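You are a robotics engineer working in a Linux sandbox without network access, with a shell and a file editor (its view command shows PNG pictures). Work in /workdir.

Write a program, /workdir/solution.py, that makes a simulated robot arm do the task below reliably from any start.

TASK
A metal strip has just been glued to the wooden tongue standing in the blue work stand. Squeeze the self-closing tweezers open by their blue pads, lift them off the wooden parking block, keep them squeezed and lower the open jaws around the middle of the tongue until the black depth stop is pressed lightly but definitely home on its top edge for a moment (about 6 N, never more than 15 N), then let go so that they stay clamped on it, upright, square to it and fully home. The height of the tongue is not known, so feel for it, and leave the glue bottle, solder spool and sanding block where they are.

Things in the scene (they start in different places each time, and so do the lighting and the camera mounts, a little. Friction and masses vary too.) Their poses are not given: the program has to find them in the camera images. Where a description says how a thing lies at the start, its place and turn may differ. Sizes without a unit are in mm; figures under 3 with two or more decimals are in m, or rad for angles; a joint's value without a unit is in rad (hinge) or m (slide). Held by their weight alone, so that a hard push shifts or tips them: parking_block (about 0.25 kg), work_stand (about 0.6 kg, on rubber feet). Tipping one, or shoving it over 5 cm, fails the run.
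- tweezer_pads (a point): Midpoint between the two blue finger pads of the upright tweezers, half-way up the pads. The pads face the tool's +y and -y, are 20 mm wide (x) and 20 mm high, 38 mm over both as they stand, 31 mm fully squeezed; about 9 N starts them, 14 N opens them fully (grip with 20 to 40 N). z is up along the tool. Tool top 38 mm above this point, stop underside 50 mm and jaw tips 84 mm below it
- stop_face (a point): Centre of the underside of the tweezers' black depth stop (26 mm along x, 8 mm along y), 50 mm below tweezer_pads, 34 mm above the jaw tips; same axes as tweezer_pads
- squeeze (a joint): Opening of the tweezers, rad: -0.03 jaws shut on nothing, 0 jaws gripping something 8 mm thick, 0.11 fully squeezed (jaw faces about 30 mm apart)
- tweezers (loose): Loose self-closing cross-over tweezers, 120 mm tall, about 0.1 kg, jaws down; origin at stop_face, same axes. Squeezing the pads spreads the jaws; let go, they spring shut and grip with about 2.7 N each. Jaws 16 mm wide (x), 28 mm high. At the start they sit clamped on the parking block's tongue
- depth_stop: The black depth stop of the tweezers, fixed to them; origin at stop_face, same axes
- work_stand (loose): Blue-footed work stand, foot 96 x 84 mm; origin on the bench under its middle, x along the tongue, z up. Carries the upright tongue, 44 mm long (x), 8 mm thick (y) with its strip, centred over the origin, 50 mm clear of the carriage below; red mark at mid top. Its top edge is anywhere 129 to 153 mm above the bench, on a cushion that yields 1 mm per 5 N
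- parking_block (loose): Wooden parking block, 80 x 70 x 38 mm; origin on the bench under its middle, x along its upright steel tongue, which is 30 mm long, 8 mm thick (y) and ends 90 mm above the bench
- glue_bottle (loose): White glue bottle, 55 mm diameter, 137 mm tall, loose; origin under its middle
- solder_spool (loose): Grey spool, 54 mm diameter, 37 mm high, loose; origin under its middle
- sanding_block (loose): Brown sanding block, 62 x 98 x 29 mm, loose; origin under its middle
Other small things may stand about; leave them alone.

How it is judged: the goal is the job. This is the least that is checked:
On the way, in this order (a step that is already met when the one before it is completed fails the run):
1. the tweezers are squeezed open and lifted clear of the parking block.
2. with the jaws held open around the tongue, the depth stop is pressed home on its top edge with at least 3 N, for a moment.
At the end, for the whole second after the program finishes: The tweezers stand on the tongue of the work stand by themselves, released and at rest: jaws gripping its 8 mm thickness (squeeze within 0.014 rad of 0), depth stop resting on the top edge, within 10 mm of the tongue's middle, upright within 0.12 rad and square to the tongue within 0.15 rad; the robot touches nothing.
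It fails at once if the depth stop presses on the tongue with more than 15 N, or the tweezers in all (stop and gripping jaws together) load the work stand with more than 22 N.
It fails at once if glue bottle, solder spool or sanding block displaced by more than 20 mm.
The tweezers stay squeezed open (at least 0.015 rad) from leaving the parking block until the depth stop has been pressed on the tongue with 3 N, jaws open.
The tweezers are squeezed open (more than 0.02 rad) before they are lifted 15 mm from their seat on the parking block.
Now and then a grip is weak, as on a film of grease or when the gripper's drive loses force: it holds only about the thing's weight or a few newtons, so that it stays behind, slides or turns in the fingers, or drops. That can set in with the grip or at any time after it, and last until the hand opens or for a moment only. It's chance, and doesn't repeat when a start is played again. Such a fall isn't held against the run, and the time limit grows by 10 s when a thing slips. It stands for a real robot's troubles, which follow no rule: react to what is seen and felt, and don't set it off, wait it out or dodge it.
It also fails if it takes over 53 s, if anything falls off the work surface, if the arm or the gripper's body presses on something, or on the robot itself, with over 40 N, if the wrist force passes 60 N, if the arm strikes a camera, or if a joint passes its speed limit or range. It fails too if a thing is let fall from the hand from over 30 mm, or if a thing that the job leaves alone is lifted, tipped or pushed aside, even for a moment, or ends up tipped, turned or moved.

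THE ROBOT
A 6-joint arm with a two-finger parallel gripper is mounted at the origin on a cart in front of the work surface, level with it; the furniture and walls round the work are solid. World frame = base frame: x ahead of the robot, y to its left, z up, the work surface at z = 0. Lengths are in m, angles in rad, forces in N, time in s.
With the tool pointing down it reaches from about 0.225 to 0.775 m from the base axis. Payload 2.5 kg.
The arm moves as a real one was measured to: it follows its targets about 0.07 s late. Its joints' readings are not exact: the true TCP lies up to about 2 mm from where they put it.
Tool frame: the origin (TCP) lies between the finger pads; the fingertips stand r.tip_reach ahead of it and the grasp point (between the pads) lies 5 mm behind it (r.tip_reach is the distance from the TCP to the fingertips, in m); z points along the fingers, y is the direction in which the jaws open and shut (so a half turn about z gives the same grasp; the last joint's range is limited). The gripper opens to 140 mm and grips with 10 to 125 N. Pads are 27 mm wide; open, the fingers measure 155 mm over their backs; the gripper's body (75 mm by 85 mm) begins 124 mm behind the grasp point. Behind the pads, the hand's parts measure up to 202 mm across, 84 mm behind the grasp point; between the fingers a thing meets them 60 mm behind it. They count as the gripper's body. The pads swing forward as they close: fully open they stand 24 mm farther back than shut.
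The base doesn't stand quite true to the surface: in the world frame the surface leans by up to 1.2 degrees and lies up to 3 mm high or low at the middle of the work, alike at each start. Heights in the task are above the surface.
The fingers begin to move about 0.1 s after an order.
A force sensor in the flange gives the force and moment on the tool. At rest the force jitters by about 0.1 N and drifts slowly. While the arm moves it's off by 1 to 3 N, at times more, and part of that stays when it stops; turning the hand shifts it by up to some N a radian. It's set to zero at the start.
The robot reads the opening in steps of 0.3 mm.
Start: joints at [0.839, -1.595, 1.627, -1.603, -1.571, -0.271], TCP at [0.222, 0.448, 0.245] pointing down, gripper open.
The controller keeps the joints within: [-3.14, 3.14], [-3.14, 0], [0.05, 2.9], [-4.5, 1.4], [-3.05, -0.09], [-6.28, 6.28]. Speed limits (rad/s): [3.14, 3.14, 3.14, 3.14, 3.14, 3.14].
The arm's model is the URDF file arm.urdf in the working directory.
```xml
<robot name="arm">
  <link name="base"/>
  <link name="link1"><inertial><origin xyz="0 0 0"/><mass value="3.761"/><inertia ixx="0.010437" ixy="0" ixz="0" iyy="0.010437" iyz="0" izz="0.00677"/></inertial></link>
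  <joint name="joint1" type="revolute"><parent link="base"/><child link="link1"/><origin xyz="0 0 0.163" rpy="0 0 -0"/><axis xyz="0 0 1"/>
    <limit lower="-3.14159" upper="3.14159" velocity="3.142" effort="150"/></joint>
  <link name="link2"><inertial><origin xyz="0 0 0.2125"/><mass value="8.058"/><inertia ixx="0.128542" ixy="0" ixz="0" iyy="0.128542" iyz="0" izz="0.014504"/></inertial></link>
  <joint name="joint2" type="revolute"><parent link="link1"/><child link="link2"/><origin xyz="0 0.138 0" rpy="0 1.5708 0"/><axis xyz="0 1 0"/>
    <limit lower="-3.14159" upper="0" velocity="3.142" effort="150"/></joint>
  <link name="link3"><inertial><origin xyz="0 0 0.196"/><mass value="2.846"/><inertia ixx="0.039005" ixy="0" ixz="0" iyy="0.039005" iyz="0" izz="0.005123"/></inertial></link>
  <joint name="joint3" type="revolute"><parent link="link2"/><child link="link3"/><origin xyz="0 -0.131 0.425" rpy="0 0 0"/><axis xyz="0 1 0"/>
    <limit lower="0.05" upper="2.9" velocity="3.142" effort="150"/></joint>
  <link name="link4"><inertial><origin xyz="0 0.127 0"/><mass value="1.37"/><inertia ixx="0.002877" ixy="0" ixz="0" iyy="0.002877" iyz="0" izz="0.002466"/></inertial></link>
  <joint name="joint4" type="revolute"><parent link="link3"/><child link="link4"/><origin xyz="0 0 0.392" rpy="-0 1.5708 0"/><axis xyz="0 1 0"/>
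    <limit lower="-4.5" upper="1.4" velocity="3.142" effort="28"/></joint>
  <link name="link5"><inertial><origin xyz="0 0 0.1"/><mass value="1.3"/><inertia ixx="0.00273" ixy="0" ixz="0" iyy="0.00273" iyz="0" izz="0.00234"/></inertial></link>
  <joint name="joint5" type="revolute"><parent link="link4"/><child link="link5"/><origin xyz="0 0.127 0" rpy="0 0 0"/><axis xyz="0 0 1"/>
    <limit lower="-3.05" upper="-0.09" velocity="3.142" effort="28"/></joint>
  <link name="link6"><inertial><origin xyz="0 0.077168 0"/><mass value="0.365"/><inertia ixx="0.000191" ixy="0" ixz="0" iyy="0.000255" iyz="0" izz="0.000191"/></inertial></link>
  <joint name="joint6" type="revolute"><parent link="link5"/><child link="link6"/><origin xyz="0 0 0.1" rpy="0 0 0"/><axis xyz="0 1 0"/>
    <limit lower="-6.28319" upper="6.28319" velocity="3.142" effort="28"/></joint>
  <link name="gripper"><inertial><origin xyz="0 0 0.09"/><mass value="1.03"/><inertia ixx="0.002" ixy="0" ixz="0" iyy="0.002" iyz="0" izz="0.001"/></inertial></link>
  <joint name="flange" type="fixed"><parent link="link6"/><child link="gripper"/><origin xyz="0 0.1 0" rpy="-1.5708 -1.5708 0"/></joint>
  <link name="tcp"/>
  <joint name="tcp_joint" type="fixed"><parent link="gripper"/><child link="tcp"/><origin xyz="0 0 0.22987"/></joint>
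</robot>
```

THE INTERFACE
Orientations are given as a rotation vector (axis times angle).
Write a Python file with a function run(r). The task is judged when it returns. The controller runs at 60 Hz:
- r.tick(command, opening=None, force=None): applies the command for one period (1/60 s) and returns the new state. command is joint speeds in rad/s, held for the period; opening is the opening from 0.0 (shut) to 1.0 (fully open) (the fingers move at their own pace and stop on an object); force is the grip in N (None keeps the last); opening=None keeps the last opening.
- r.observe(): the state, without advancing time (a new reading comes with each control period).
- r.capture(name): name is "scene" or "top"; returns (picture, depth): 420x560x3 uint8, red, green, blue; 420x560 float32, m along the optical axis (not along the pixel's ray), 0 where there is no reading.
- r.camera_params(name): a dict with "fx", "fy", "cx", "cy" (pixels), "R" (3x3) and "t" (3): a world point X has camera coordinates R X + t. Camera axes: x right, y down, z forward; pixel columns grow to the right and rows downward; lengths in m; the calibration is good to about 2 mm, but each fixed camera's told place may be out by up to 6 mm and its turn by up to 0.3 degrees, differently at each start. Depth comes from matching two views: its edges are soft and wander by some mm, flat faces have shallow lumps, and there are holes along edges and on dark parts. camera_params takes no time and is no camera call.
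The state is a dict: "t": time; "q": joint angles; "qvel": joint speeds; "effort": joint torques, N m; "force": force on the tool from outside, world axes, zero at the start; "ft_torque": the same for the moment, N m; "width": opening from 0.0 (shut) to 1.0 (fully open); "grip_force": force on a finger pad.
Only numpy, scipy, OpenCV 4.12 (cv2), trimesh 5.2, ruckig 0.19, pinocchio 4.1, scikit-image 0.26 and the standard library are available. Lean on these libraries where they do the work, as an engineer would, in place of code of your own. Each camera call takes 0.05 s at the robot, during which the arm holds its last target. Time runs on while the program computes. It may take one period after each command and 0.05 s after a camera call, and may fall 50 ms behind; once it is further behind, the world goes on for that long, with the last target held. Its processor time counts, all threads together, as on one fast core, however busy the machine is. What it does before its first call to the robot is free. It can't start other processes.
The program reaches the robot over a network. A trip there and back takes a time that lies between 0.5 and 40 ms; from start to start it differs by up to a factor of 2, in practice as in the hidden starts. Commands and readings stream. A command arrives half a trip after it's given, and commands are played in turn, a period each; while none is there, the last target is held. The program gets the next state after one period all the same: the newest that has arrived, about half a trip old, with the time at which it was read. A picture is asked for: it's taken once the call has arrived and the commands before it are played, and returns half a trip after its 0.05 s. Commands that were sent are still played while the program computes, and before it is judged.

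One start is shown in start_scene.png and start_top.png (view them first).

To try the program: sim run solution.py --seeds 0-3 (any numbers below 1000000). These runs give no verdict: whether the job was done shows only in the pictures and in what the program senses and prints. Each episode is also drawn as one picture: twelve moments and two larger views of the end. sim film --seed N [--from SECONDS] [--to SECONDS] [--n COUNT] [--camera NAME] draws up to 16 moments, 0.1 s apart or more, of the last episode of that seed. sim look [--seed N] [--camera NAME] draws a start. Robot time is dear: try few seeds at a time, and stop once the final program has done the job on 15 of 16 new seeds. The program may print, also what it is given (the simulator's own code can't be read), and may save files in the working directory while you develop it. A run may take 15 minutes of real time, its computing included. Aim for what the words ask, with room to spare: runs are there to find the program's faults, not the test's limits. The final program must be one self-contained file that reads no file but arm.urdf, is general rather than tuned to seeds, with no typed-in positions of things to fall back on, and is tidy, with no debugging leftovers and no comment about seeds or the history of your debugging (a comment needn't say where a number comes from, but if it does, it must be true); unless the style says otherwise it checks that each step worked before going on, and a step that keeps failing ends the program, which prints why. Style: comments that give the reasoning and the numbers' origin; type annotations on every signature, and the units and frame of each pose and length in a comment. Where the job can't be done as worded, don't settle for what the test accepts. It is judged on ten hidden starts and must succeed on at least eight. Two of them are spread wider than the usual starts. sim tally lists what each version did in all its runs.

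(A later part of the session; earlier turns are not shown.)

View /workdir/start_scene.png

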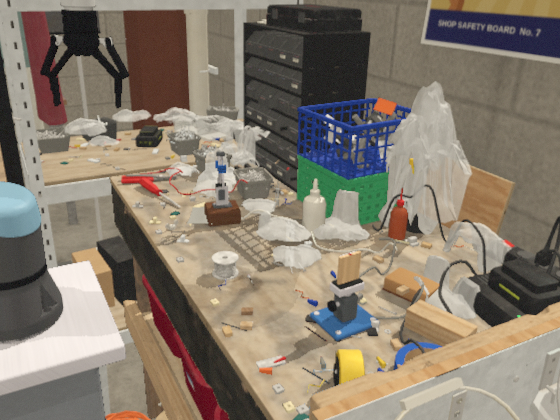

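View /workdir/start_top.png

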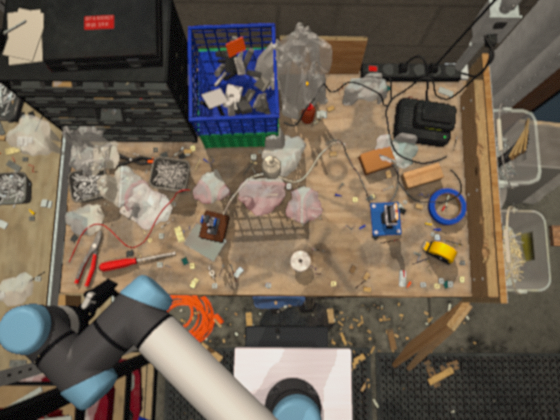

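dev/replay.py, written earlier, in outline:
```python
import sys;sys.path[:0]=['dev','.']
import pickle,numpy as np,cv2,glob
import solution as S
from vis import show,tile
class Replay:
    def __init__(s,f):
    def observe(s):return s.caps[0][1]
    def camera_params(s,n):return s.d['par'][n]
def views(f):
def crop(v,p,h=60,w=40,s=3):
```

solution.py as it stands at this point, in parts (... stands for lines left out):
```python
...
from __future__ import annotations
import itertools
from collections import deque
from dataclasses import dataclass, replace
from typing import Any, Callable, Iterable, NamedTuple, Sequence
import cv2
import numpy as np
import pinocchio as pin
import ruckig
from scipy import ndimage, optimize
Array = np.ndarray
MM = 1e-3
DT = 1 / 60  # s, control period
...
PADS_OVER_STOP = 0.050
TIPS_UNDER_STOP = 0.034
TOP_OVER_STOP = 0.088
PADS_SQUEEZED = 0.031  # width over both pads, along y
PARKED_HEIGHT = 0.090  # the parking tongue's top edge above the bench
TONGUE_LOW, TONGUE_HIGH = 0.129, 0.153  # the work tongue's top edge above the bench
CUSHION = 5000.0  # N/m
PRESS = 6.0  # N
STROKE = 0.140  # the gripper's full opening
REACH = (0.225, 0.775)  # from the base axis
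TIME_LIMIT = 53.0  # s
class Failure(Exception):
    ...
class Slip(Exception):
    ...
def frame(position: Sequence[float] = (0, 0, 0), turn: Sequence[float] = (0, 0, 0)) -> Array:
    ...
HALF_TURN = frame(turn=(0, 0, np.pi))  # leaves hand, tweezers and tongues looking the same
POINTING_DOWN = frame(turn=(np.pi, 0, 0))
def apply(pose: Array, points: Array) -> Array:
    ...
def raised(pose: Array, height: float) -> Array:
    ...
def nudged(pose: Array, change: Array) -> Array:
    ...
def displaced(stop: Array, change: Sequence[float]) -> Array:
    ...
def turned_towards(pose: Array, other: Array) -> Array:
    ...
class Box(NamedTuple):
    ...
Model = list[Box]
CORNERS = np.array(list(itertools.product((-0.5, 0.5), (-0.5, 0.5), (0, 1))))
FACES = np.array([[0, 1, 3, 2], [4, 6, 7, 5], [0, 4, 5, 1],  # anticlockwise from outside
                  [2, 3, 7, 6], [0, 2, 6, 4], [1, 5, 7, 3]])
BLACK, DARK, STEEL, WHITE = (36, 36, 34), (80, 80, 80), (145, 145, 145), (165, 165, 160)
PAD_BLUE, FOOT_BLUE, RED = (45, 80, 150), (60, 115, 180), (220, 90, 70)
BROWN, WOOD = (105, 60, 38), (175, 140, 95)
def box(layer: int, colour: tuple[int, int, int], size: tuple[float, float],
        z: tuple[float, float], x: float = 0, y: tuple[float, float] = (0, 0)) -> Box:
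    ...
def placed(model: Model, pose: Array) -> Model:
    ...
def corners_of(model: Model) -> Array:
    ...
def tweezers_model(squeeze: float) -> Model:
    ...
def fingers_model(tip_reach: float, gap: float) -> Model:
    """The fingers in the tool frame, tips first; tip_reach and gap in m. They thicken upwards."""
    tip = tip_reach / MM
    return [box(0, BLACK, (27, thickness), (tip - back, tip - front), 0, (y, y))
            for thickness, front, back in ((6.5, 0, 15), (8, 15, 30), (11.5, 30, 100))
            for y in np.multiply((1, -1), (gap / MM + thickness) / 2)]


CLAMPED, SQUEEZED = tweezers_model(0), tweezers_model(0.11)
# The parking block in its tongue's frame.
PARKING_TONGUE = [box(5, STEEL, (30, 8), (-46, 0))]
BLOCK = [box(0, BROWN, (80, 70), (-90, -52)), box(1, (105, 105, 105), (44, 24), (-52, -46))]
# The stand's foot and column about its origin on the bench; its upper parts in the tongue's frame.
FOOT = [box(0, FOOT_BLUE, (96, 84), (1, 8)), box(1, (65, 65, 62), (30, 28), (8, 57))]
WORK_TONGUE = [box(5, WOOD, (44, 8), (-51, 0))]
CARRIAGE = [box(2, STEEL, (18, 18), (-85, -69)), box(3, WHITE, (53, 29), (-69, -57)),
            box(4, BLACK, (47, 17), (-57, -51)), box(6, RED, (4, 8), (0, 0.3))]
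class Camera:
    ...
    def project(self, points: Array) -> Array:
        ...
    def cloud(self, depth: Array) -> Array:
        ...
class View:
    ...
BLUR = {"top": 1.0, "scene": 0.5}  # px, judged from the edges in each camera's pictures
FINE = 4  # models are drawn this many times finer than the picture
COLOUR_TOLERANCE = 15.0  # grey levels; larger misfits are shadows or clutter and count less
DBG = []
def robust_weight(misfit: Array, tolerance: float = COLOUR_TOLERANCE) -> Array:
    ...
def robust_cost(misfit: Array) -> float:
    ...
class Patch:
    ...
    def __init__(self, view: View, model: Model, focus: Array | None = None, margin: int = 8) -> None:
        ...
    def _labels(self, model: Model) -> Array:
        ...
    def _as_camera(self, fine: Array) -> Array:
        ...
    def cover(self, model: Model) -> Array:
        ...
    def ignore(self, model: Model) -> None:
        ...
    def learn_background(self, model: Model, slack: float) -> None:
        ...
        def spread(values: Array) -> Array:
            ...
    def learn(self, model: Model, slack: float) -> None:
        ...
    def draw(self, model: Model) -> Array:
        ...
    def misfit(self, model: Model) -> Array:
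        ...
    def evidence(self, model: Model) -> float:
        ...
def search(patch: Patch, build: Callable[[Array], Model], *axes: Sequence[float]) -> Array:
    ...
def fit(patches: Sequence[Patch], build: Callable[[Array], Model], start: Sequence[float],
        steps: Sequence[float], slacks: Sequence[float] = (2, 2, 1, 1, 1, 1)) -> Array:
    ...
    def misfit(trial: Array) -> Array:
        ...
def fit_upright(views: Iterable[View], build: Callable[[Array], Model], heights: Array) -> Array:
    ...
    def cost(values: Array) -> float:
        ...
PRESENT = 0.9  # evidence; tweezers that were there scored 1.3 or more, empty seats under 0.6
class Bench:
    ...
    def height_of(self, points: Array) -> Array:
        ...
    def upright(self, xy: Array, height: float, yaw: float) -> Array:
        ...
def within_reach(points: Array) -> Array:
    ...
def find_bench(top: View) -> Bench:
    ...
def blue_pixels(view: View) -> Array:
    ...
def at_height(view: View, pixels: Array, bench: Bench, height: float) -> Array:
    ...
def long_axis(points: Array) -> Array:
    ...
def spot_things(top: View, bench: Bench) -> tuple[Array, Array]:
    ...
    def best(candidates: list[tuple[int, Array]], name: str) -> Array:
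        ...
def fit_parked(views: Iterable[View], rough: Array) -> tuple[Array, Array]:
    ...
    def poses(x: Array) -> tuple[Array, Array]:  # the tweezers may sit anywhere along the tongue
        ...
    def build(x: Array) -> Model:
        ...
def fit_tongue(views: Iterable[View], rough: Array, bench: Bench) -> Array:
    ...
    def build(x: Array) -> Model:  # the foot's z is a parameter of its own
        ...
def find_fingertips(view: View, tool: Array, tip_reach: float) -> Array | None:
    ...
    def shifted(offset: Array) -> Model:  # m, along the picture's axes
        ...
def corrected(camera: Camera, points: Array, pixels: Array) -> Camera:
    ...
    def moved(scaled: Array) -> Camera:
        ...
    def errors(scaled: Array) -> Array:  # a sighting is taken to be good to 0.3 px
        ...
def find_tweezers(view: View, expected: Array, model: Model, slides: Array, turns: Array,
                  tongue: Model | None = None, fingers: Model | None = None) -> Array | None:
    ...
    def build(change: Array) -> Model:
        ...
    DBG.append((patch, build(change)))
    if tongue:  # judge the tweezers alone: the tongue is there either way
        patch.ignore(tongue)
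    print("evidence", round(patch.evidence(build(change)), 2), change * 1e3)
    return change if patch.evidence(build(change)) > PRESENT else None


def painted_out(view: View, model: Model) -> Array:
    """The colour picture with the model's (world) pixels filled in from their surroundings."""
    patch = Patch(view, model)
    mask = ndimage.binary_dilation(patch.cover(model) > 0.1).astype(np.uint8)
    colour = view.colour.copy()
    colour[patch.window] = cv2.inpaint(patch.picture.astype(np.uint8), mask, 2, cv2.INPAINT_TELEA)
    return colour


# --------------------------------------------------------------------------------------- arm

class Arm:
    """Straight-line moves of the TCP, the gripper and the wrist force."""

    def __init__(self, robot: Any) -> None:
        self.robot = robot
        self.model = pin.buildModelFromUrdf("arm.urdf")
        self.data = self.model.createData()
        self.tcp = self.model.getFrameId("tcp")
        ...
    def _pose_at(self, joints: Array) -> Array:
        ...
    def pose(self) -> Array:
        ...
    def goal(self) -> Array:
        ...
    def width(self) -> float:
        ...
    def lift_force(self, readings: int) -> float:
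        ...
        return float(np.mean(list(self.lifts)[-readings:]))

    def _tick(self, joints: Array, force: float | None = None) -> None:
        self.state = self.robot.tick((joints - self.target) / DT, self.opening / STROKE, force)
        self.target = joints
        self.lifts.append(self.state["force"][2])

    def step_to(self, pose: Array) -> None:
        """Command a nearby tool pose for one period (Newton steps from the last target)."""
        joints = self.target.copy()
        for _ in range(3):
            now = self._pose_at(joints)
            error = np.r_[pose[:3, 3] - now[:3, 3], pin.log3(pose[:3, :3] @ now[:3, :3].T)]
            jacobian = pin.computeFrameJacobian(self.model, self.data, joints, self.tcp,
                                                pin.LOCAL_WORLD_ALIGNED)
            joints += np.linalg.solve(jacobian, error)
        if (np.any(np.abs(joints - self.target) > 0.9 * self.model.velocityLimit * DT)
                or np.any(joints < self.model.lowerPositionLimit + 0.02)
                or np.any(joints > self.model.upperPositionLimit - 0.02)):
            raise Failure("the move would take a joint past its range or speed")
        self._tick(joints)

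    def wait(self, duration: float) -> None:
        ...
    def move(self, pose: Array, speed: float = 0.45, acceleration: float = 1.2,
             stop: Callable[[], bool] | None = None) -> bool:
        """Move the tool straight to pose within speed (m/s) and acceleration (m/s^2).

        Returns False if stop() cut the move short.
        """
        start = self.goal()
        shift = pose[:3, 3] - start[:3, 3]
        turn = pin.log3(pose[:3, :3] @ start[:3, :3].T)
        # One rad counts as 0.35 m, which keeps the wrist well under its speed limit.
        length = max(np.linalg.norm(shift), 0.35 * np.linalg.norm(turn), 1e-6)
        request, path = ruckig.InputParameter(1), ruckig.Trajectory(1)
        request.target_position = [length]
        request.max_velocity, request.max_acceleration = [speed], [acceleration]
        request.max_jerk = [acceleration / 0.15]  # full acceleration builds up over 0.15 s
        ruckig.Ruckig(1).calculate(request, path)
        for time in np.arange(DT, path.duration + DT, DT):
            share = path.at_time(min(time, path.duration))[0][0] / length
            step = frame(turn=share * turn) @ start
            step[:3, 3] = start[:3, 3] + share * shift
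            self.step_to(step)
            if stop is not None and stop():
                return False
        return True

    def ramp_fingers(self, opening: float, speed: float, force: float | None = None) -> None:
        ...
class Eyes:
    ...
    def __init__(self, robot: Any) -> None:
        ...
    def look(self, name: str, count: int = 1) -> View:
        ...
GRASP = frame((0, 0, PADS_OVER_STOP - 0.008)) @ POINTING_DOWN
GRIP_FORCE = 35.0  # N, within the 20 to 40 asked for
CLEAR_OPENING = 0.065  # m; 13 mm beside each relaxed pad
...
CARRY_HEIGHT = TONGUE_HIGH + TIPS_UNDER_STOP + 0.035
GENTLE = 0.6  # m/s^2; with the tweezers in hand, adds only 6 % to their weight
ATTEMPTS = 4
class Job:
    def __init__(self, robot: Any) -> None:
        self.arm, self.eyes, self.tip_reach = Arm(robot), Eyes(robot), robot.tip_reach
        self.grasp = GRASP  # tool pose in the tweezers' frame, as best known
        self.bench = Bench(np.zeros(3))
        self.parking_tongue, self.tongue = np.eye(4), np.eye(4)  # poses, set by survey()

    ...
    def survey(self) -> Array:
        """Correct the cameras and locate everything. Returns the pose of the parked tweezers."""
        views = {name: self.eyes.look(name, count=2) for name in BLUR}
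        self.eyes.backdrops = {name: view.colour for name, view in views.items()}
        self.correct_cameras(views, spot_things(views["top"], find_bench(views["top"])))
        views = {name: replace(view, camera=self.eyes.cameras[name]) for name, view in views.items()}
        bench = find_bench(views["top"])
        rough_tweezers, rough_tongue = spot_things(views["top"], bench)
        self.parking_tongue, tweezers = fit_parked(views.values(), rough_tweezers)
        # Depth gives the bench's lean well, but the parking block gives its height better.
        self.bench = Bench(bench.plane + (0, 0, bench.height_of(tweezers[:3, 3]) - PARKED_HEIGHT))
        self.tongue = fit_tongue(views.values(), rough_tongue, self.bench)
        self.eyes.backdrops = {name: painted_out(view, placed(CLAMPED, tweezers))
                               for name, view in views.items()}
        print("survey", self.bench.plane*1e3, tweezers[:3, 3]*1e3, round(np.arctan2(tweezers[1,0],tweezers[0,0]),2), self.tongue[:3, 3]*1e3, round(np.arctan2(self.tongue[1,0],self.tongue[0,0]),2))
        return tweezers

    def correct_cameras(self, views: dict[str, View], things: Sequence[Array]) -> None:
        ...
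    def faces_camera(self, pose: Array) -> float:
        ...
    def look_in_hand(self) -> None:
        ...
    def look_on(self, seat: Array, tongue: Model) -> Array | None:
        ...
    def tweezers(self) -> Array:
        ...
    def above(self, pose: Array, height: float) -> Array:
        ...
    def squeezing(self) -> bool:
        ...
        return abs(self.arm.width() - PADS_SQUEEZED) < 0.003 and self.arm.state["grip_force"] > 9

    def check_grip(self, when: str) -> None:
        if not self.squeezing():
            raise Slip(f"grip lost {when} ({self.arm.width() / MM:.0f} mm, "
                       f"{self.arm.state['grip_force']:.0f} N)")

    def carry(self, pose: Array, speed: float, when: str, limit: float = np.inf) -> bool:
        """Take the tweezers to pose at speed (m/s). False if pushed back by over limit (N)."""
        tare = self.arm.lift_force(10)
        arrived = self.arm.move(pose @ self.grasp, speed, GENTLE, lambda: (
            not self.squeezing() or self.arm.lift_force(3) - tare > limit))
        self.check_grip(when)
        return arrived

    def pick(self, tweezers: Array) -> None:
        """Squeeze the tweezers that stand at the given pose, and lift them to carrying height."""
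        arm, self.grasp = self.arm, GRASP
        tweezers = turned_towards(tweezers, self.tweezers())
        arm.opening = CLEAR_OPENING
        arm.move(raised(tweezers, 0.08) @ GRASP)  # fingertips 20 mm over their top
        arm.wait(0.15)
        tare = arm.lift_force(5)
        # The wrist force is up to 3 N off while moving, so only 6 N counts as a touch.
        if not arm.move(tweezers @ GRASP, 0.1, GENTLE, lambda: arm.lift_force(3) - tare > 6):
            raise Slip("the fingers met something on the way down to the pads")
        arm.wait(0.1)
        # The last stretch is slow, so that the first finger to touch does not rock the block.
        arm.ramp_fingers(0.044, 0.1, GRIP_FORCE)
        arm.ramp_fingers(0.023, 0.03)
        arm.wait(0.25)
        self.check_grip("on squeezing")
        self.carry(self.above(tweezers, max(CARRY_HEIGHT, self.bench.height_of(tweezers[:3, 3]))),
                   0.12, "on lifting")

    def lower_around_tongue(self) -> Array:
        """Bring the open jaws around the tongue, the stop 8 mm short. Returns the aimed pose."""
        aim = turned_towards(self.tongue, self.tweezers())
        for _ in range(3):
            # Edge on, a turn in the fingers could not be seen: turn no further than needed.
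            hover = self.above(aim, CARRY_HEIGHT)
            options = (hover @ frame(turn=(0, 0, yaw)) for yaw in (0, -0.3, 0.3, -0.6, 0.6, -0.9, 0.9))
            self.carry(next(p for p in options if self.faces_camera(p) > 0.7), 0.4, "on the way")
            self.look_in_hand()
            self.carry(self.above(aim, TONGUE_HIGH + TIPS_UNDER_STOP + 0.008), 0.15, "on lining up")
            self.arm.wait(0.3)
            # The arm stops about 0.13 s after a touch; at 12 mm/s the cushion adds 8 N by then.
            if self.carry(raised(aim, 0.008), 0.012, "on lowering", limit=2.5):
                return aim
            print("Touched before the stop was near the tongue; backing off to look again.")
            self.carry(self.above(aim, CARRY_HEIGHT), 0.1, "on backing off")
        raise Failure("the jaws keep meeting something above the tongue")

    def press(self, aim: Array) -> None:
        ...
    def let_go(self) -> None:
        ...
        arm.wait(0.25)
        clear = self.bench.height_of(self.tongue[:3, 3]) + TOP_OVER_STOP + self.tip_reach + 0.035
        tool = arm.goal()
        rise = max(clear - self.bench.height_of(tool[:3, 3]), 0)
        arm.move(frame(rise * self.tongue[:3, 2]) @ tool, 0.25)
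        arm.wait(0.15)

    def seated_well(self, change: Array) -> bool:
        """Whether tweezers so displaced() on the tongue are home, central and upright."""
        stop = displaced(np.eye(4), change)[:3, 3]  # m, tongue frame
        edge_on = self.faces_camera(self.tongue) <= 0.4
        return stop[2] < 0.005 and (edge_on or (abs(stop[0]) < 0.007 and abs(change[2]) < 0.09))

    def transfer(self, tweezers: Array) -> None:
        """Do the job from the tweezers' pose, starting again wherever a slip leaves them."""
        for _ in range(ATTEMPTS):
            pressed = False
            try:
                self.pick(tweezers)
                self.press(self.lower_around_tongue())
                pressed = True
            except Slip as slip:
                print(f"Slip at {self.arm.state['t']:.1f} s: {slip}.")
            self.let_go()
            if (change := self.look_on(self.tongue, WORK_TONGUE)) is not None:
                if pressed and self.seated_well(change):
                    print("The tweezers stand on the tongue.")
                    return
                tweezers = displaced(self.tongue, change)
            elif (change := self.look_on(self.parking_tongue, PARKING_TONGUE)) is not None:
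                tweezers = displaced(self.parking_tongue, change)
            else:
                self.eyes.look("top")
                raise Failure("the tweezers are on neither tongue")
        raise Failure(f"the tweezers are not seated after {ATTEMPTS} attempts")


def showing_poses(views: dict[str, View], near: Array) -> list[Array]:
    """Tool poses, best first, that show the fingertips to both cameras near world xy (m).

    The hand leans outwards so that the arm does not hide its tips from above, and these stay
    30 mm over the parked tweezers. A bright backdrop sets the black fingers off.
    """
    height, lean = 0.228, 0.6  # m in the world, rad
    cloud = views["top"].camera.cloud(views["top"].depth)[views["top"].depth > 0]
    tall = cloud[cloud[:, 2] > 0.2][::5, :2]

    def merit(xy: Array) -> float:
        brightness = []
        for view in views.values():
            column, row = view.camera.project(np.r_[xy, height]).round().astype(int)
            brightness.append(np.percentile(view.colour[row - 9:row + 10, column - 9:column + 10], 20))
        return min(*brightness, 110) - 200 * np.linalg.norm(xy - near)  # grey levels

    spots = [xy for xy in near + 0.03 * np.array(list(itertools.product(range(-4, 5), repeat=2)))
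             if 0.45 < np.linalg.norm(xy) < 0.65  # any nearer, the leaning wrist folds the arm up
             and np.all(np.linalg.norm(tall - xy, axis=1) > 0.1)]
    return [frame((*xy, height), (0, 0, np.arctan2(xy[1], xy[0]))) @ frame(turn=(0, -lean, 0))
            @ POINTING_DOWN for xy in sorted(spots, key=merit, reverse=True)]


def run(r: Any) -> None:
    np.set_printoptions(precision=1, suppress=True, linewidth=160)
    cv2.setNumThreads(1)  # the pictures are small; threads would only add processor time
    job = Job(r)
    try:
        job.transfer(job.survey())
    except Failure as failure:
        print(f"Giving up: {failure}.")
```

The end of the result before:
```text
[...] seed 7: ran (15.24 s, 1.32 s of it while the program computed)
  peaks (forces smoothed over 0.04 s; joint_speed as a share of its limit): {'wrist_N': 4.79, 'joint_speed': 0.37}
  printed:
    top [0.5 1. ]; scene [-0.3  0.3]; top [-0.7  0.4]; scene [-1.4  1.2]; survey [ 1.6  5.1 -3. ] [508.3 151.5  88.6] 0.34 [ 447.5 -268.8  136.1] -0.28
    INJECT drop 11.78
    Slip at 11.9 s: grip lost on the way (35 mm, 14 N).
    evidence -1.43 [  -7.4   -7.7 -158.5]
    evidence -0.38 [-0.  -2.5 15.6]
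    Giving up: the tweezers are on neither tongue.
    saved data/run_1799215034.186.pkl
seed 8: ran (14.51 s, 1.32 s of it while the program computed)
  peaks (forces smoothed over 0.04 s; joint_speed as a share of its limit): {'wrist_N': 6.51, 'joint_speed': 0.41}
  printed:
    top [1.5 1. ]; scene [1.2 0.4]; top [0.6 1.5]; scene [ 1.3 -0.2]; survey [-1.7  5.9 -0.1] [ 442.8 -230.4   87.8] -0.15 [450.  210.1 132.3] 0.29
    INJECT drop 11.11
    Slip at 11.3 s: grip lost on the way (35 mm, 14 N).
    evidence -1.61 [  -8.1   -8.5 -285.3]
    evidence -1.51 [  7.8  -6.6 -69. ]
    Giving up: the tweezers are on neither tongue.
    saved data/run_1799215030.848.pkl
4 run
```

```bash
cd /workdir; cat > dev/t7.py <<'E'
import sys;sys.path[:0]=['dev','.']
from replay import *
rows=[]
for f in sorted(glob.glob('data/run_*'))[-4:]:
    r,arm,eyes,o=views(f)
    rows.append([cv2.resize(o[-1][3].colour[130:320,130:460,::-1].astype(np.uint8),None,fx=2.5,fy=2.5,interpolation=cv2.INTER_CUBIC),cv2.resize(o[-2][3].colour[170:360,130:460,::-1].astype(np.uint8),None,fx=2.5,fy=2.5,interpolation=cv2.INTER_CUBIC)])
cv2.imwrite('a.png',tile(rows))
E
python3 dev/t7.py; sim tally
```

View /workdir/a.png

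```text
version 1, dev/cap.py: 6 runs, on seeds 0-5; peak wrist force 0 N, highest fall 0 mm, largest shift of a thing to be left alone 0 mm
version 2, dev/p1.py: 1 runs, on seeds 0; peak wrist force 1 N, highest fall 0 mm, largest shift of a thing to be left alone 0 mm
version 3, dev/rec_run.py: 3 runs, on seeds 0-2; peak wrist force 10 N, highest fall 0 mm, largest shift of a thing to be left alone 0 mm
version 4, dev/rec_run.py: 8 runs, on seeds 3-10; peak wrist force 8 N, highest fall 0 mm, largest shift of a thing to be left alone 0 mm
version 5, dev/inj_run.py: 1 runs, on seeds 3; peak wrist force 8 N, highest fall 0 mm, largest shift of a thing to be left alone 0 mm
version 6, dev/inj_run.py: 1 runs, on seeds 4; peak wrist force 8 N, highest fall 0 mm, largest shift of a thing to be left alone 0 mm
version 7, dev/inj_run.py: 4 runs, on seeds 5-8; peak wrist force 6 N, highest fall 146 mm, largest shift of a thing to be left alone 1 mm
The program as it stands hasn't run.
```

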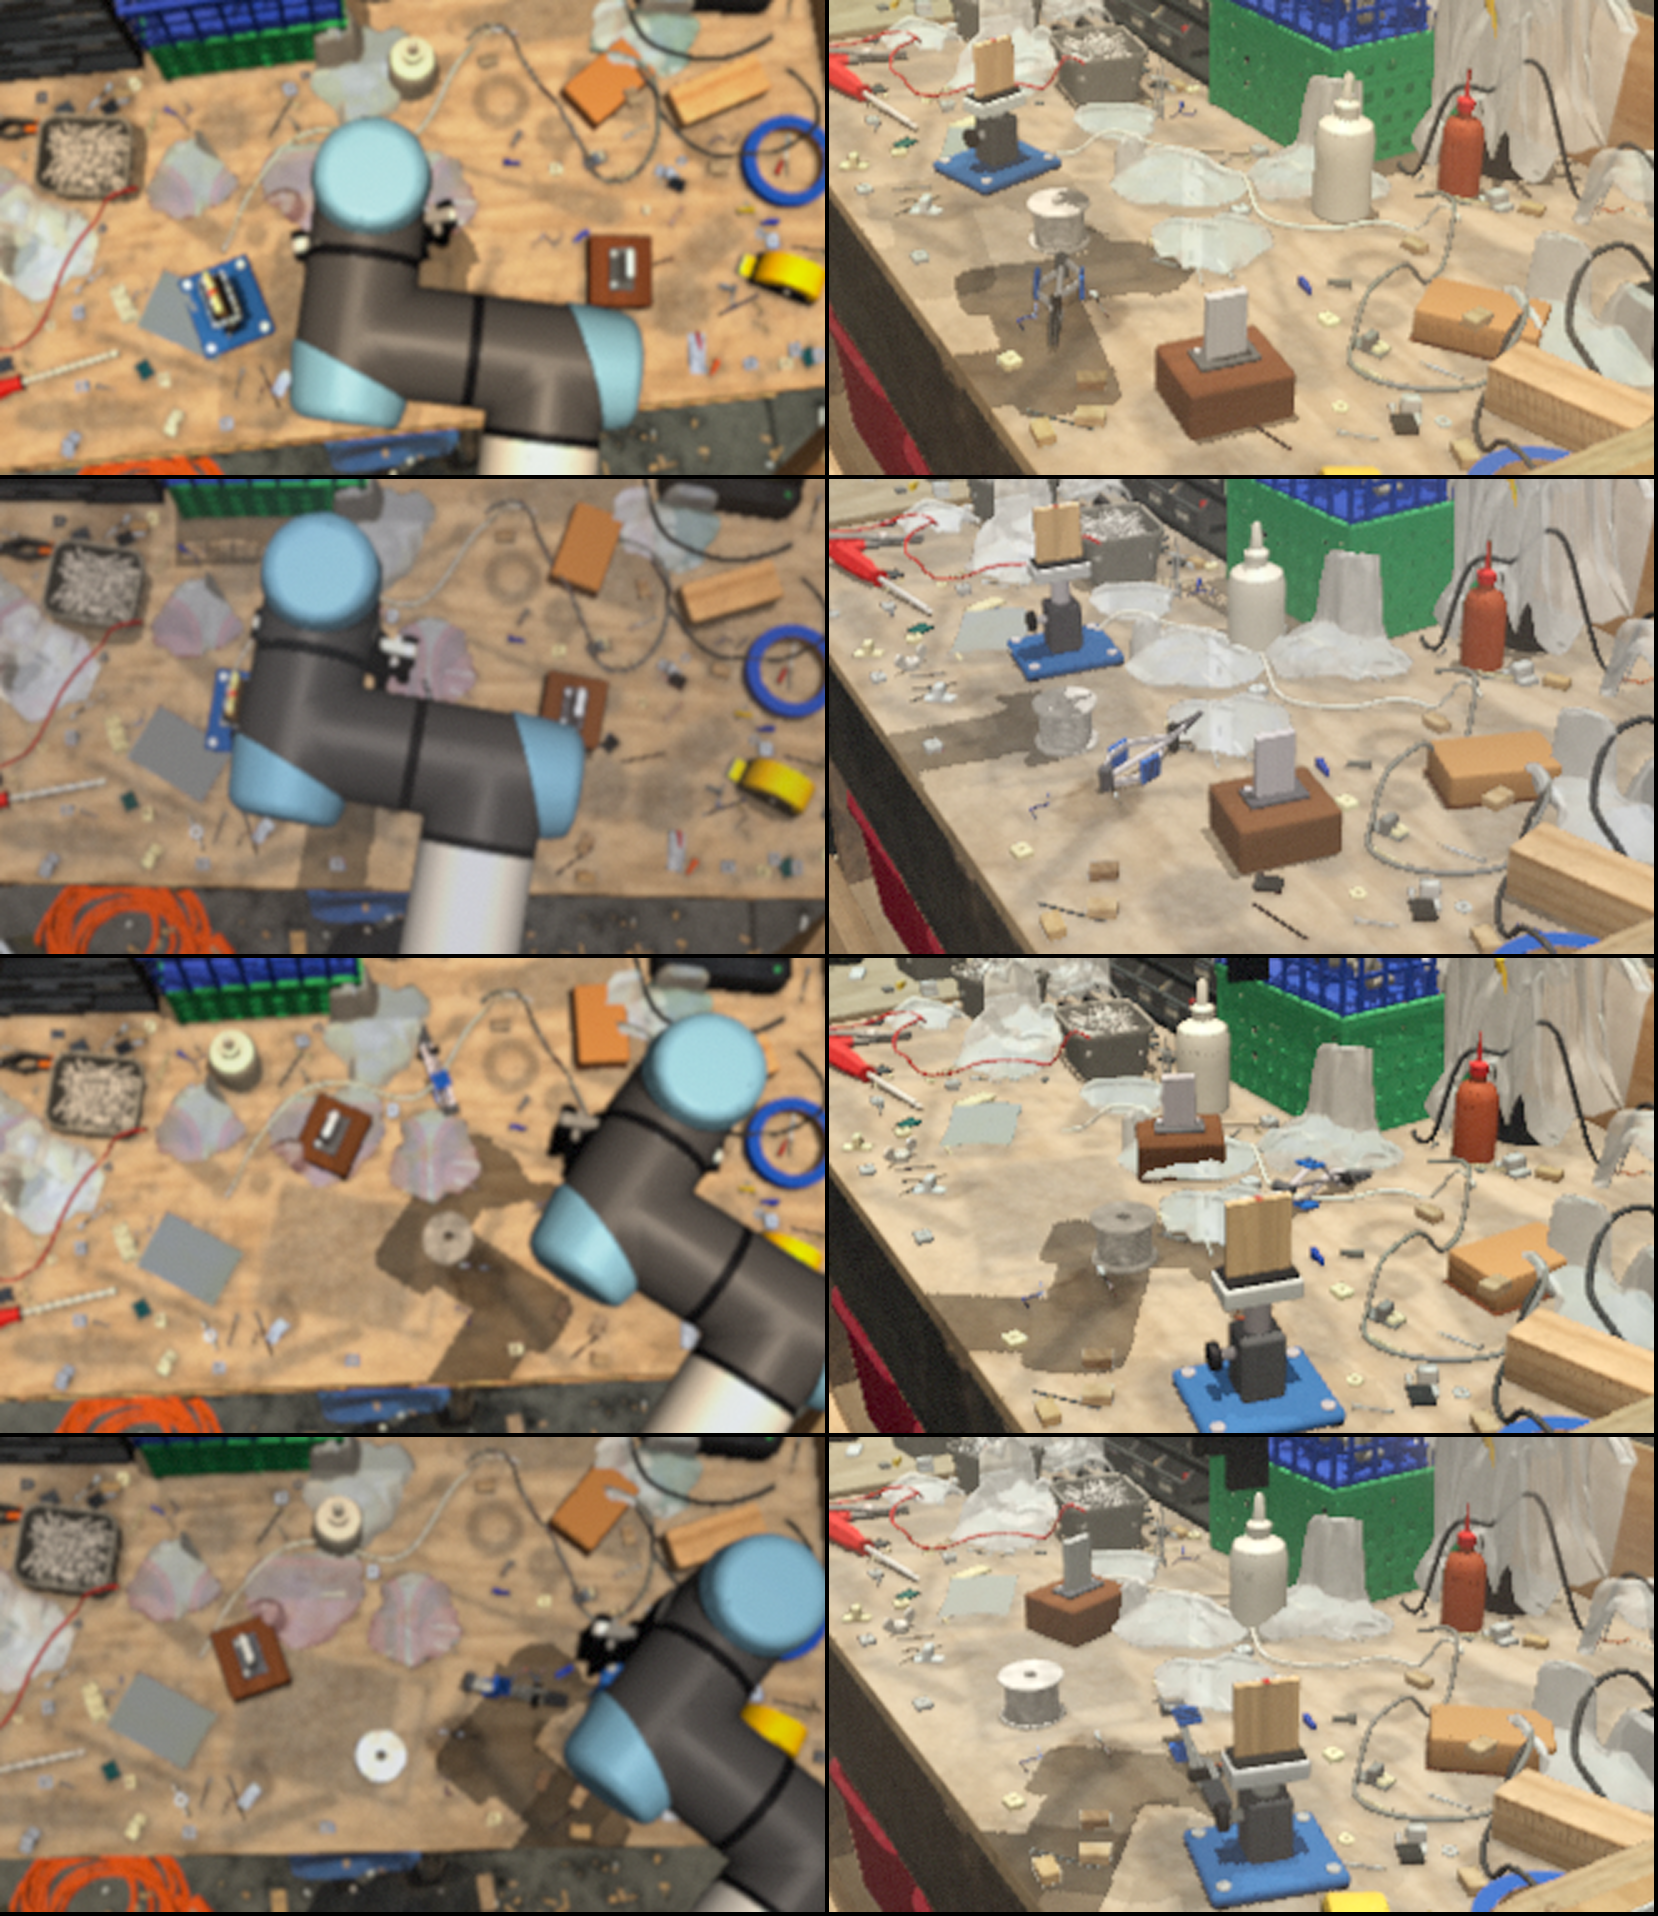

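```bash
cd /workdir; python3 - <<'E'
v=open('dev/part_vision.py').read()
v=v.replace("CLAMPED, SQUEEZED = tweezers_model(0), tweezers_model(0.11)","SHUT, CLAMPED, SQUEEZED = tweezers_model(-0.03), tweezers_model(0), tweezers_model(0.11)")
v=v.replace('''def painted_out(''','''def lying(bench: Bench, xy: Array, heading: float, on_pad: bool, slope: float = 0) -> Array:
    """Pose of tweezers on the bench: pads at world xy (m), top towards heading (rad).

    They lie on one pad (their y up), where the jaws may droop by slope (rad), or else on their
    side (x up), resting on the ends of the stop and the top.
    """
    pads = bench.upright(xy, 0.020 if on_pad else 0.012, heading)
    pads = pads @ frame(turn=(0, np.pi / 2 - slope, 0)) @ frame(turn=(0, 0, np.pi / (2 if on_pad else 1)))
    return raised(pads, -PADS_OVER_STOP)


def find_fallen(top: View, scene: View, bench: Bench) -> tuple[Array, bool]:
    """Pose of the tweezers on the bench, and whether they lie on a pad."""
    def build(x: Array) -> Model:  # the arguments of lying(); lower parts are painted first
        model = placed(SHUT, lying(bench, x[:2], x[2], x[4] > 0.5, x[3]))
        return [part._replace(layer=round(part.corners[:, 2].mean() / MM)) for part in model]

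    # Their pads are blue where the backdrop was not; the two pads merge into one blob.
    fresh = blue_pixels(top) & (np.abs(top.colour - top.backdrop).mean(2) > COLOUR_TOLERANCE)
    blobs = ndimage.label(ndimage.binary_dilation(fresh, iterations=8))[0] * fresh
    sizes = np.bincount(blobs[fresh], minlength=1)
    found = []
    for blob in np.argsort(-sizes)[:3]:
        if sizes[blob] < 6:
            break
        x, y = at_height(top, blobs == blob, bench, 0.028).mean(0)
        around = np.array([(x - 0.09, y - 0.09, 0), (x + 0.09, y + 0.09, 0.04)])
        patch = Patch(top, SHUT, around)
        for on_pad in (0, 1):
            best = search(patch, build, [x], [y], np.arange(0, 2 * np.pi, 0.2), [0], [on_pad])
            best = search(patch, build, x + np.arange(-8, 9, 4) * MM, y + np.arange(-8, 9, 4) * MM,
                          best[2] + np.array([-0.1, 0, 0.1]), [0], [on_pad])
            gain = robust_cost((patch.backdrop - patch.picture)[patch.used])
            found.append((gain - robust_cost(patch.misfit(build(best))), best))
    if not found:
        raise Failure("the tweezers are on neither tongue and cannot be seen on the bench")
    best = max(found, key=lambda item: item[0])[1]
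    patches = [Patch(view, build(best)) for view in (top, scene)]
    best[:4] = fit(patches, lambda x: build(np.r_[x, best[4]]), best[:4], (MM, MM, 0.02, 0.03))
    DBG.extend((p, build(best)) for p in patches)
    print("fallen", best * 1e3, [round(f[0]) for f in found], [round(p.evidence(build(best)), 2) for p in patches])
    if max(patch.evidence(build(best)) for patch in patches) < PRESENT:
        raise Failure("the tweezers do not lie flat and in plain view")
    on_pad = best[4] > 0.5
    return lying(bench, best[:2], best[2], on_pad, best[3] if on_pad else 0), on_pad


def obstacles(top: View, bench: Bench) -> Array:
    """World points (m) that fill everything over 22 mm high, down to the bench."""
    cloud = top.camera.cloud(top.depth)[top.depth > 0]
    height = bench.height_of(cloud)
    tall = (height > 0.022) & (height < 0.35)  # m; anything higher is the robot itself
    return np.concatenate([cloud[tall & (height > drop)] - (0, 0, drop)
                           for drop in np.arange(0, 0.35, 0.02)])


def hand_is_clear(tool: Array, points: Array) -> bool:
    """Whether the half-open hand at this pose, and so on its way down, misses the world points."""
    local = np.abs(apply(np.linalg.inv(tool @ frame((0, 0, 0.02))), points) * (1, 1, -1))
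    behind = (tool[:3, 3] - points) @ tool[:3, 2]
    # Half sizes in x and y and span behind the TCP (m), with about 8 mm to spare: fingers,
    # knuckles, body and wrist.
    parts = ((0.021, 0.050, -0.02, 0.05), (0.030, 0.095, 0.05, 0.14), (0.060, 0.070, 0.12, 0.40))
    return not any(np.any((local[:, 0] < x) & (local[:, 1] < y) & (behind > start) & (behind < end))
                   for x, y, start, end in parts)


def painted_out(''')
v=v.replace('''    local = np.abs(apply(np.linalg.inv(tool @ frame((0, 0, 0.02))), points) * (1, 1, -1))
    behind = (tool[:3, 3] - points) @ tool[:3, 2]
''','''    local = apply(np.linalg.inv(tool), points)
    across, behind = np.abs(local[:, :2]), -local[:, 2]
''').replace("(local[:, 0] < x) & (local[:, 1] < y) &","(across < (x, y)).all(1) &")
open('dev/part_vision.py','w').write(v)

s=open('dev/part_job.py').read()
a=s.index('    def step_to(');b=s.index('    def wait(')
s=s[:a]+'''    def _solve(self, pose: Array, joints: Array) -> Array:
        """Joints (rad) for a tool pose, by Newton steps from joints that are close to it."""
        for _ in range(3):
            now = self._pose_at(joints)
            error = np.r_[pose[:3, 3] - now[:3, 3], pin.log3(pose[:3, :3] @ now[:3, :3].T)]
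            jacobian = pin.computeFrameJacobian(self.model, self.data, joints, self.tcp,
                                                pin.LOCAL_WORLD_ALIGNED)
            joints = joints + np.linalg.solve(jacobian, error)
        return joints

    def _in_range(self, joints: Array, margin: float) -> bool:
        """Whether all joints are at least margin (rad) inside their limits."""
        return bool(np.all(joints > self.model.lowerPositionLimit + margin)
                    and np.all(joints < self.model.upperPositionLimit - margin))

    def can_follow(self, *poses: Array) -> bool:
        """Whether straight moves through the tool poses keep the joints at ease.

        0.25 rad short of its limit, the elbow still keeps the wrist clear of the shoulder.
        """
        joints = self.target
        for start, end in itertools.pairwise((self.goal(), *poses)):
            for share in np.linspace(0, 1, 40):
                previous, joints = joints, self._solve(between(start, end, share), joints)
                if not self._in_range(joints, 0.25) or np.abs(joints - previous).max() > 0.2:
                    return False
        return True

    def step_to(self, pose: Array) -> None:
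        """Command a nearby tool pose for one period."""
        joints = self._solve(pose, self.target)
        too_fast = np.any(np.abs(joints - self.target) > 0.9 * self.model.velocityLimit * DT)
        if too_fast or not self._in_range(joints, 0.02):
            raise Failure("the move would take a joint past its range or speed")
        self._tick(joints)

'''+s[b:]
s=s.replace('''            share = path.at_time(min(time, path.duration))[0][0] / length
            step = frame(turn=share * turn) @ start
            step[:3, 3] = start[:3, 3] + share * shift
            self.step_to(step)
''','''            travelled = path.at_time(min(time, path.duration))[0][0]
            self.step_to(between(start, pose, travelled / length))
''')
s=s.replace('''class Arm:
''','''def between(start: Array, end: Array, share: float) -> Array:
    """The pose a share of the way along the straight line and shortest turn from start to end."""
    pose = frame(turn=share * pin.log3(end[:3, :3] @ start[:3, :3].T)) @ start
    pose[:3, 3] = start[:3, 3] + share * (end[:3, 3] - start[:3, 3])
    return pose


class Arm:
''')
s=s.replace('''        self.bench = Bench(np.zeros(3))
        self.parking_tongue, self.tongue = np.eye(4), np.eye(4)  # poses, set by survey()
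''','''        self.out_of_view = self.arm.pose()  # the starting pose, from which the backdrops stem
        # The rest is set by survey().
        self.bench = Bench(np.zeros(3))
        self.parking_tongue, self.tongue = np.eye(4), np.eye(4)  # poses
        self.obstacles = np.empty((0, 3))  # m, world
''').replace('''        self.eyes.backdrops = {name: painted_out(''','''        self.obstacles = obstacles(views["top"], self.bench)
        self.eyes.backdrops = {name: painted_out(''')
a=s.index('    def carry(');b=s.index('        for _ in range(3):\n            # Edge on')
s=s[:a]+'''    def carry(self, pose: Array, speed: float, when: str, limit: float = np.inf) -> bool:
        """Take the tweezers to pose at speed (m/s). False if pushed back by over limit (N)."""
        tare = self.arm.lift_force(10)

        def trouble() -> bool:
            return not self.squeezing() or self.arm.lift_force(3) - tare > limit

        # Fast moves are in free air, where a sudden halt would only shake a weak grip loose.
        arrived = self.arm.move(pose @ self.grasp, speed, GENTLE, trouble if speed < 0.2 else None)
        self.check_grip(when)
        return arrived

    def move_guarded(self, tool: Array, speed: float) -> bool:
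        """Move to the tool pose at speed (m/s). False if the hand meets something from below."""
        self.arm.wait(0.15)
        tare = self.arm.lift_force(5)
        # The wrist force is up to 3 N off while moving, so only 6 N counts as a touch.
        return self.arm.move(tool, speed, GENTLE, lambda: self.arm.lift_force(3) - tare > 6)

    def squeeze(self) -> None:
        """Close on the pads, slowly, so that the first finger to touch rocks nothing."""
        self.arm.wait(0.1)
        self.arm.ramp_fingers(0.044, 0.1, GRIP_FORCE)
        self.arm.ramp_fingers(0.023, 0.03)
        self.arm.wait(0.25)
        self.check_grip("on squeezing")

    def pick(self, tweezers: Array) -> None:
        """Squeeze the tweezers that stand at the given pose, and lift them to carrying height."""
        self.grasp, self.arm.opening = GRASP, CLEAR_OPENING
        tweezers = turned_towards(tweezers, self.tweezers())
        self.arm.move(raised(tweezers, 0.08) @ GRASP)  # fingertips 20 mm over their top
        if not self.move_guarded(tweezers @ GRASP, 0.1):
            raise Slip("the fingers met something on the way down to the pads")
        self.squeeze()
        self.carry(self.above(tweezers, CARRY_HEIGHT), 0.12, "on lifting")

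    def lower_around_tongue(self) -> Array:
        """Bring the open jaws around the tongue, the stop 8 mm short. Returns the aimed pose."""
        aim = turned_towards(self.tongue, self.tweezers())
'''+s[b:]
a=s.index('    def seated_well(');b=s.index('def showing_poses(')
s=s[:a]+'''    def seated_well(self, change: Array) -> bool:
        """Whether tweezers so displaced() on the tongue are home, central and upright."""
        stop = displaced(np.eye(4), change)[:3, 3]  # m, tongue frame
        edge_on = self.faces_camera(self.tongue) <= 0.4
        return stop[2] < 0.005 and (edge_on or (abs(stop[0]) < 0.007 and abs(change[2]) < 0.09))

    # -- recovering

    def overhead(self, tool: Array) -> Array:
        """The tool pose, lifted so far that tweezers in the hand clear everything on the bench."""
        return frame((0, 0, (CARRY_HEIGHT + PADS_OVER_STOP) - self.bench.height_of(tool[:3, 3]))) @ tool

    def around_a_tongue(self) -> bool:
        """Whether the held tweezers would clamp on a tongue, 8 mm deep or more, if let go."""
        stops = (apply(np.linalg.inv(seat), self.tweezers()[:3, 3])
                 for seat in (self.parking_tongue, self.tongue))
        return any(np.hypot(x, y) < 0.015 and z < TIPS_UNDER_STOP - 0.008 for x, y, z in stops)

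    def lay_down(self) -> None:
        """Put tweezers that are held, but not held open, on their side on a free piece of bench.

        The leaning hand sets the jaw tips down first, and the tweezers pivot in the weak grip.
        """
        here = self.overhead(self.arm.goal())
        spots = here[:2, 3] + 0.04 * np.array(list(itertools.product(range(-5, 6), repeat=2)))
        for xy, yaw in itertools.product(sorted(spots, key=lambda xy: np.linalg.norm(xy - here[:2, 3])),
                                         (np.pi / 2, -np.pi / 2, 0)):
            if not 0.42 < xy[0] < 0.62:  # m; well inside the bench and the arm's reach
                continue
            lying_there = lying(self.bench, xy, yaw, on_pad=False)
            tool = lying_there @ leaning_grasp(np.pi / 4)
            tool = turned_towards(tool, here)
            middle = lying_there[:3, 3]
            if (np.linalg.norm(self.obstacles - middle, axis=1).min() > 0.08
                    and hand_is_clear(tool, self.obstacles)
                    and self.arm.can_follow(here, self.overhead(tool), tool)):
                self.arm.move(here, 0.1, GENTLE)
                self.arm.move(self.overhead(tool), 0.3, GENTLE)
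                self.arm.move(frame((0, 0, 0.07)) @ tool, 0.2, GENTLE)
                self.move_guarded(frame((0, 0, 0.003)) @ tool, 0.05)
                return
        raise Failure("the grip is too weak to open the tweezers, and there is no room to put them down")

    def look_on_bench(self) -> tuple[Array, bool]:
        """Pose of the fallen tweezers, and whether they lie on a pad. Updates the surroundings."""
        self.arm.move(self.out_of_view)
        self.arm.wait(0.2)
        top, scene = self.eyes.look("top"), self.eyes.look("scene")
        tweezers, on_pad = find_fallen(top, scene, self.bench)
        # They may have knocked the stand on their way down.
        self.tongue = fit_tongue([replace(view, backdrop=None) for view in (top, scene)],
                                 self.tongue, self.bench)
        points = obstacles(top, self.bench)
        x, y, z = apply(np.linalg.inv(tweezers), points).T
        own = (np.hypot(x, y) < 0.032) & (z > -TIPS_UNDER_STOP) & (z < TOP_OVER_STOP + 0.005)
        self.obstacles = points[~own]
        return tweezers, on_pad

    def roll_over(self, tweezers: Array) -> None:
        """Push the upper pad of tweezers that lie on the other one, so that both can be reached."""
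        pads = raised(tweezers, PADS_OVER_STOP)[:2, 3]
        heading = np.arctan2(tweezers[1, 2], tweezers[0, 2])
        # The fingertips pass 28 mm over the bench, against the top 10 mm of the tweezers.
        above_pads = self.bench.upright(pads, 0.028 + self.tip_reach, heading)
        for side in (1, -1):
            # From 12 mm short of the pad's edge until it is 15 mm past its tipping point.
            start, end = (turned_towards(above_pads @ frame((0, side * y, z)) @ POINTING_DOWN, self.arm.goal())
                          for y, z in ((-0.029, 0), (0.018, 0.004)))
            landing = apply(above_pads, np.array([0, side * 0.03, -0.02]))
            if (hand_is_clear(start, self.obstacles) and hand_is_clear(end, self.obstacles)
                    and np.linalg.norm(self.obstacles - landing, axis=1).min() > 0.03):
                self.arm.opening = 0.0
                self.arm.move(self.overhead(start))
                self.arm.move(frame((0, 0, 0.025)) @ start)
                if self.move_guarded(start, 0.05):
                    self.arm.move(end, 0.05)
                self.arm.move(self.overhead(self.arm.goal()))
                return
        raise Failure("the fallen tweezers lie on a pad, with no room to roll them over")

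    def pick_from_bench(self) -> None:
        """Pick up the fallen tweezers with a leaning hand, and bring them upright over the tongue."""
        for _ in range(3):
            tweezers, on_pad = self.look_on_bench()
            if not on_pad:
                break
            self.roll_over(tweezers)
        else:
            raise Failure("the fallen tweezers will not roll off their pad")
        # What the hand does not lean here it must lean at the tongue, so 45 degrees is best.
        for lean, flip, seat in itertools.product(np.radians((45, 35, 55, 25)), (np.eye(4), HALF_TURN),
                                                  (self.tongue, self.tongue @ HALF_TURN)):
            grasp = leaning_grasp(lean) @ flip
            tool, hover = tweezers @ grasp, self.above(seat, CARRY_HEIGHT)
            route = (self.overhead(tool), tool, self.overhead(tool), hover @ grasp, seat @ grasp)
            if (hand_is_clear(tool, self.obstacles) and hand_is_clear(seat @ grasp, self.obstacles[self.obstacles[:, 2] > 0.17])
                    and self.arm.can_follow(*route)):
                break
        else:
            raise Failure("the hand cannot get at the fallen tweezers")
        print("lean", np.degrees(lean), self.arm.state["t"])
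        self.grasp, self.arm.opening = grasp, CLEAR_OPENING - 0.007
        self.arm.move(self.overhead(tool))
        self.arm.move(frame((0, 0, 0.03)) @ tool)
        if not self.move_guarded(tool, 0.03):  # the bench is a little higher than thought
            self.arm.move(frame((0, 0, 0.002)) @ self.arm.pose(), 0.03)
        self.squeeze()
        self.carry(self.overhead(tool) @ np.linalg.inv(grasp), 0.25, "on lifting")
        self.carry(hover, 0.4, "on turning upright")

    # -- the whole

    def attempt(self, tweezers: Array | None) -> bool:
        """Pick the tweezers from their pose (None: from the bench) and press them home.

        Returns whether that worked. Either way they can be let go afterwards.
        """
        steps = [self.pick_from_bench if tweezers is None else lambda: self.pick(tweezers)]
        for _ in range(3):
            try:
                while steps:
                    steps.pop()()
                self.press(self.lower_around_tongue())
                return True
            except Slip as slip:
                print(f"Slip at {self.arm.state['t']:.1f} s: {slip}.")
            self.arm.wait(0.4)  # the fingers settle on whatever is still between them
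            if not self.squeezing():
                break
            steps = [lambda: self.carry(self.above(self.tweezers(), CARRY_HEIGHT), 0.12, "on lifting")]
        still_held = self.arm.width() > self.arm.opening + 0.004
        if still_held and not self.around_a_tongue() and self.bench.height_of(self.arm.goal()[:3, 3]) > 0.04:
            self.lay_down()
        return False

    def transfer(self, parked: Array) -> None:
        """Do the job from the tweezers' pose, starting again wherever a slip leaves them."""
        tweezers: Array | None = parked
        for _ in range(ATTEMPTS):
            pressed = self.attempt(tweezers)
            self.let_go()
            if (change := self.look_on(self.tongue, WORK_TONGUE)) is not None:
                if pressed and self.seated_well(change):
                    print("The tweezers stand on the tongue.")
                    return
                tweezers = displaced(self.tongue, change)
            elif (change := self.look_on(self.parking_tongue, PARKING_TONGUE)) is not None:
                tweezers = displaced(self.parking_tongue, change)
            else:
                tweezers = None
        raise Failure(f"the tweezers are not seated after {ATTEMPTS} attempts")


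def leaning_grasp(lean: float) -> Array:
    """Tool pose in the frame of tweezers lying x up, leaning back over their top by lean (rad).

    The fingers' lowest corner is right under the pads' middle, 2 mm above the bench.
    """
    corner = frame((-0.010, 0, PADS_OVER_STOP), (0, -np.pi / 2 - lean, 0))
    return corner @ frame((0.0135, 0, -0.014))  # from that corner to the TCP


'''+s[b:]
open('dev/part_job.py','w').write(s)
E
cat dev/part_vision.py dev/part_job.py > solution.py
cat > dev/t8.py <<'E'
import sys;sys.path[:0]=['dev','.']
from replay import *
import time
np.set_printoptions(precision=3,suppress=True,linewidth=200)
b=S.Bench(np.zeros(3))
for h in(0,):
    L=S.lying(b,np.array([.5,0]),h,False);print(L,S.lying(b,np.array([.5,0]),h,True,.15));T=L@S.leaning_grasp(np.pi/4);print(T,S.corners_of(S.placed(S.fingers_model(.014,.03),T))[:,2].min())
rows=[]
for f in sorted(glob.glob('data/run_*'))[-2:]:
    r,arm,first,o=setup(f)
    b=S.find_bench(first['top']);p,t=S.spot_things(first['top'],b);seat,p=S.fit_parked(first.values(),p);b=S.Bench(b.plane+(0,0,b.height_of(p[:3,3])-.09))
    S.DBG.clear();t0=time.time()
    try:S.find_fallen(o[-1][3],o[-2][3],b)
    except S.Failure as e:print(e)
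    print(time.time()-t0)
    rows.append(sum([show([a],m,5) for a,m in S.DBG],[]))
cv2.imwrite('a.png',tile(rows))
E
OMP_NUM_THREADS=1 python3 dev/t8.py
```

```text
[[-0.    -0.     1.     0.45 ]
 [ 0.    -1.     0.     0.   ]
 [ 1.     0.     0.     0.012]
 [ 0.     0.     0.     1.   ]] [[ 0.    -0.149  0.989  0.451]
 [ 1.     0.     0.     0.   ]
 [-0.     0.989  0.149  0.013]
 [ 0.     0.     0.     1.   ]]
[[ 0.707 -0.    -0.707  0.519]
 [-0.    -1.    -0.    -0.   ]
 [-0.707  0.    -0.707  0.002]
 [ 0.     0.     0.     1.   ]] -0.017091883092036783
fallen [ 630.845  -41.592 3421.61   143.771 1000.   ] [2, 182] [np.float32(1.75), np.float32(0.99)]
0.2506697177886963
fallen [  40.486  196.528 4626.623 -183.187 1000.   ] [4, 4, 188, 328, 112, 201] [np.float32(1.99), 0.0]
0.5212106704711914
```

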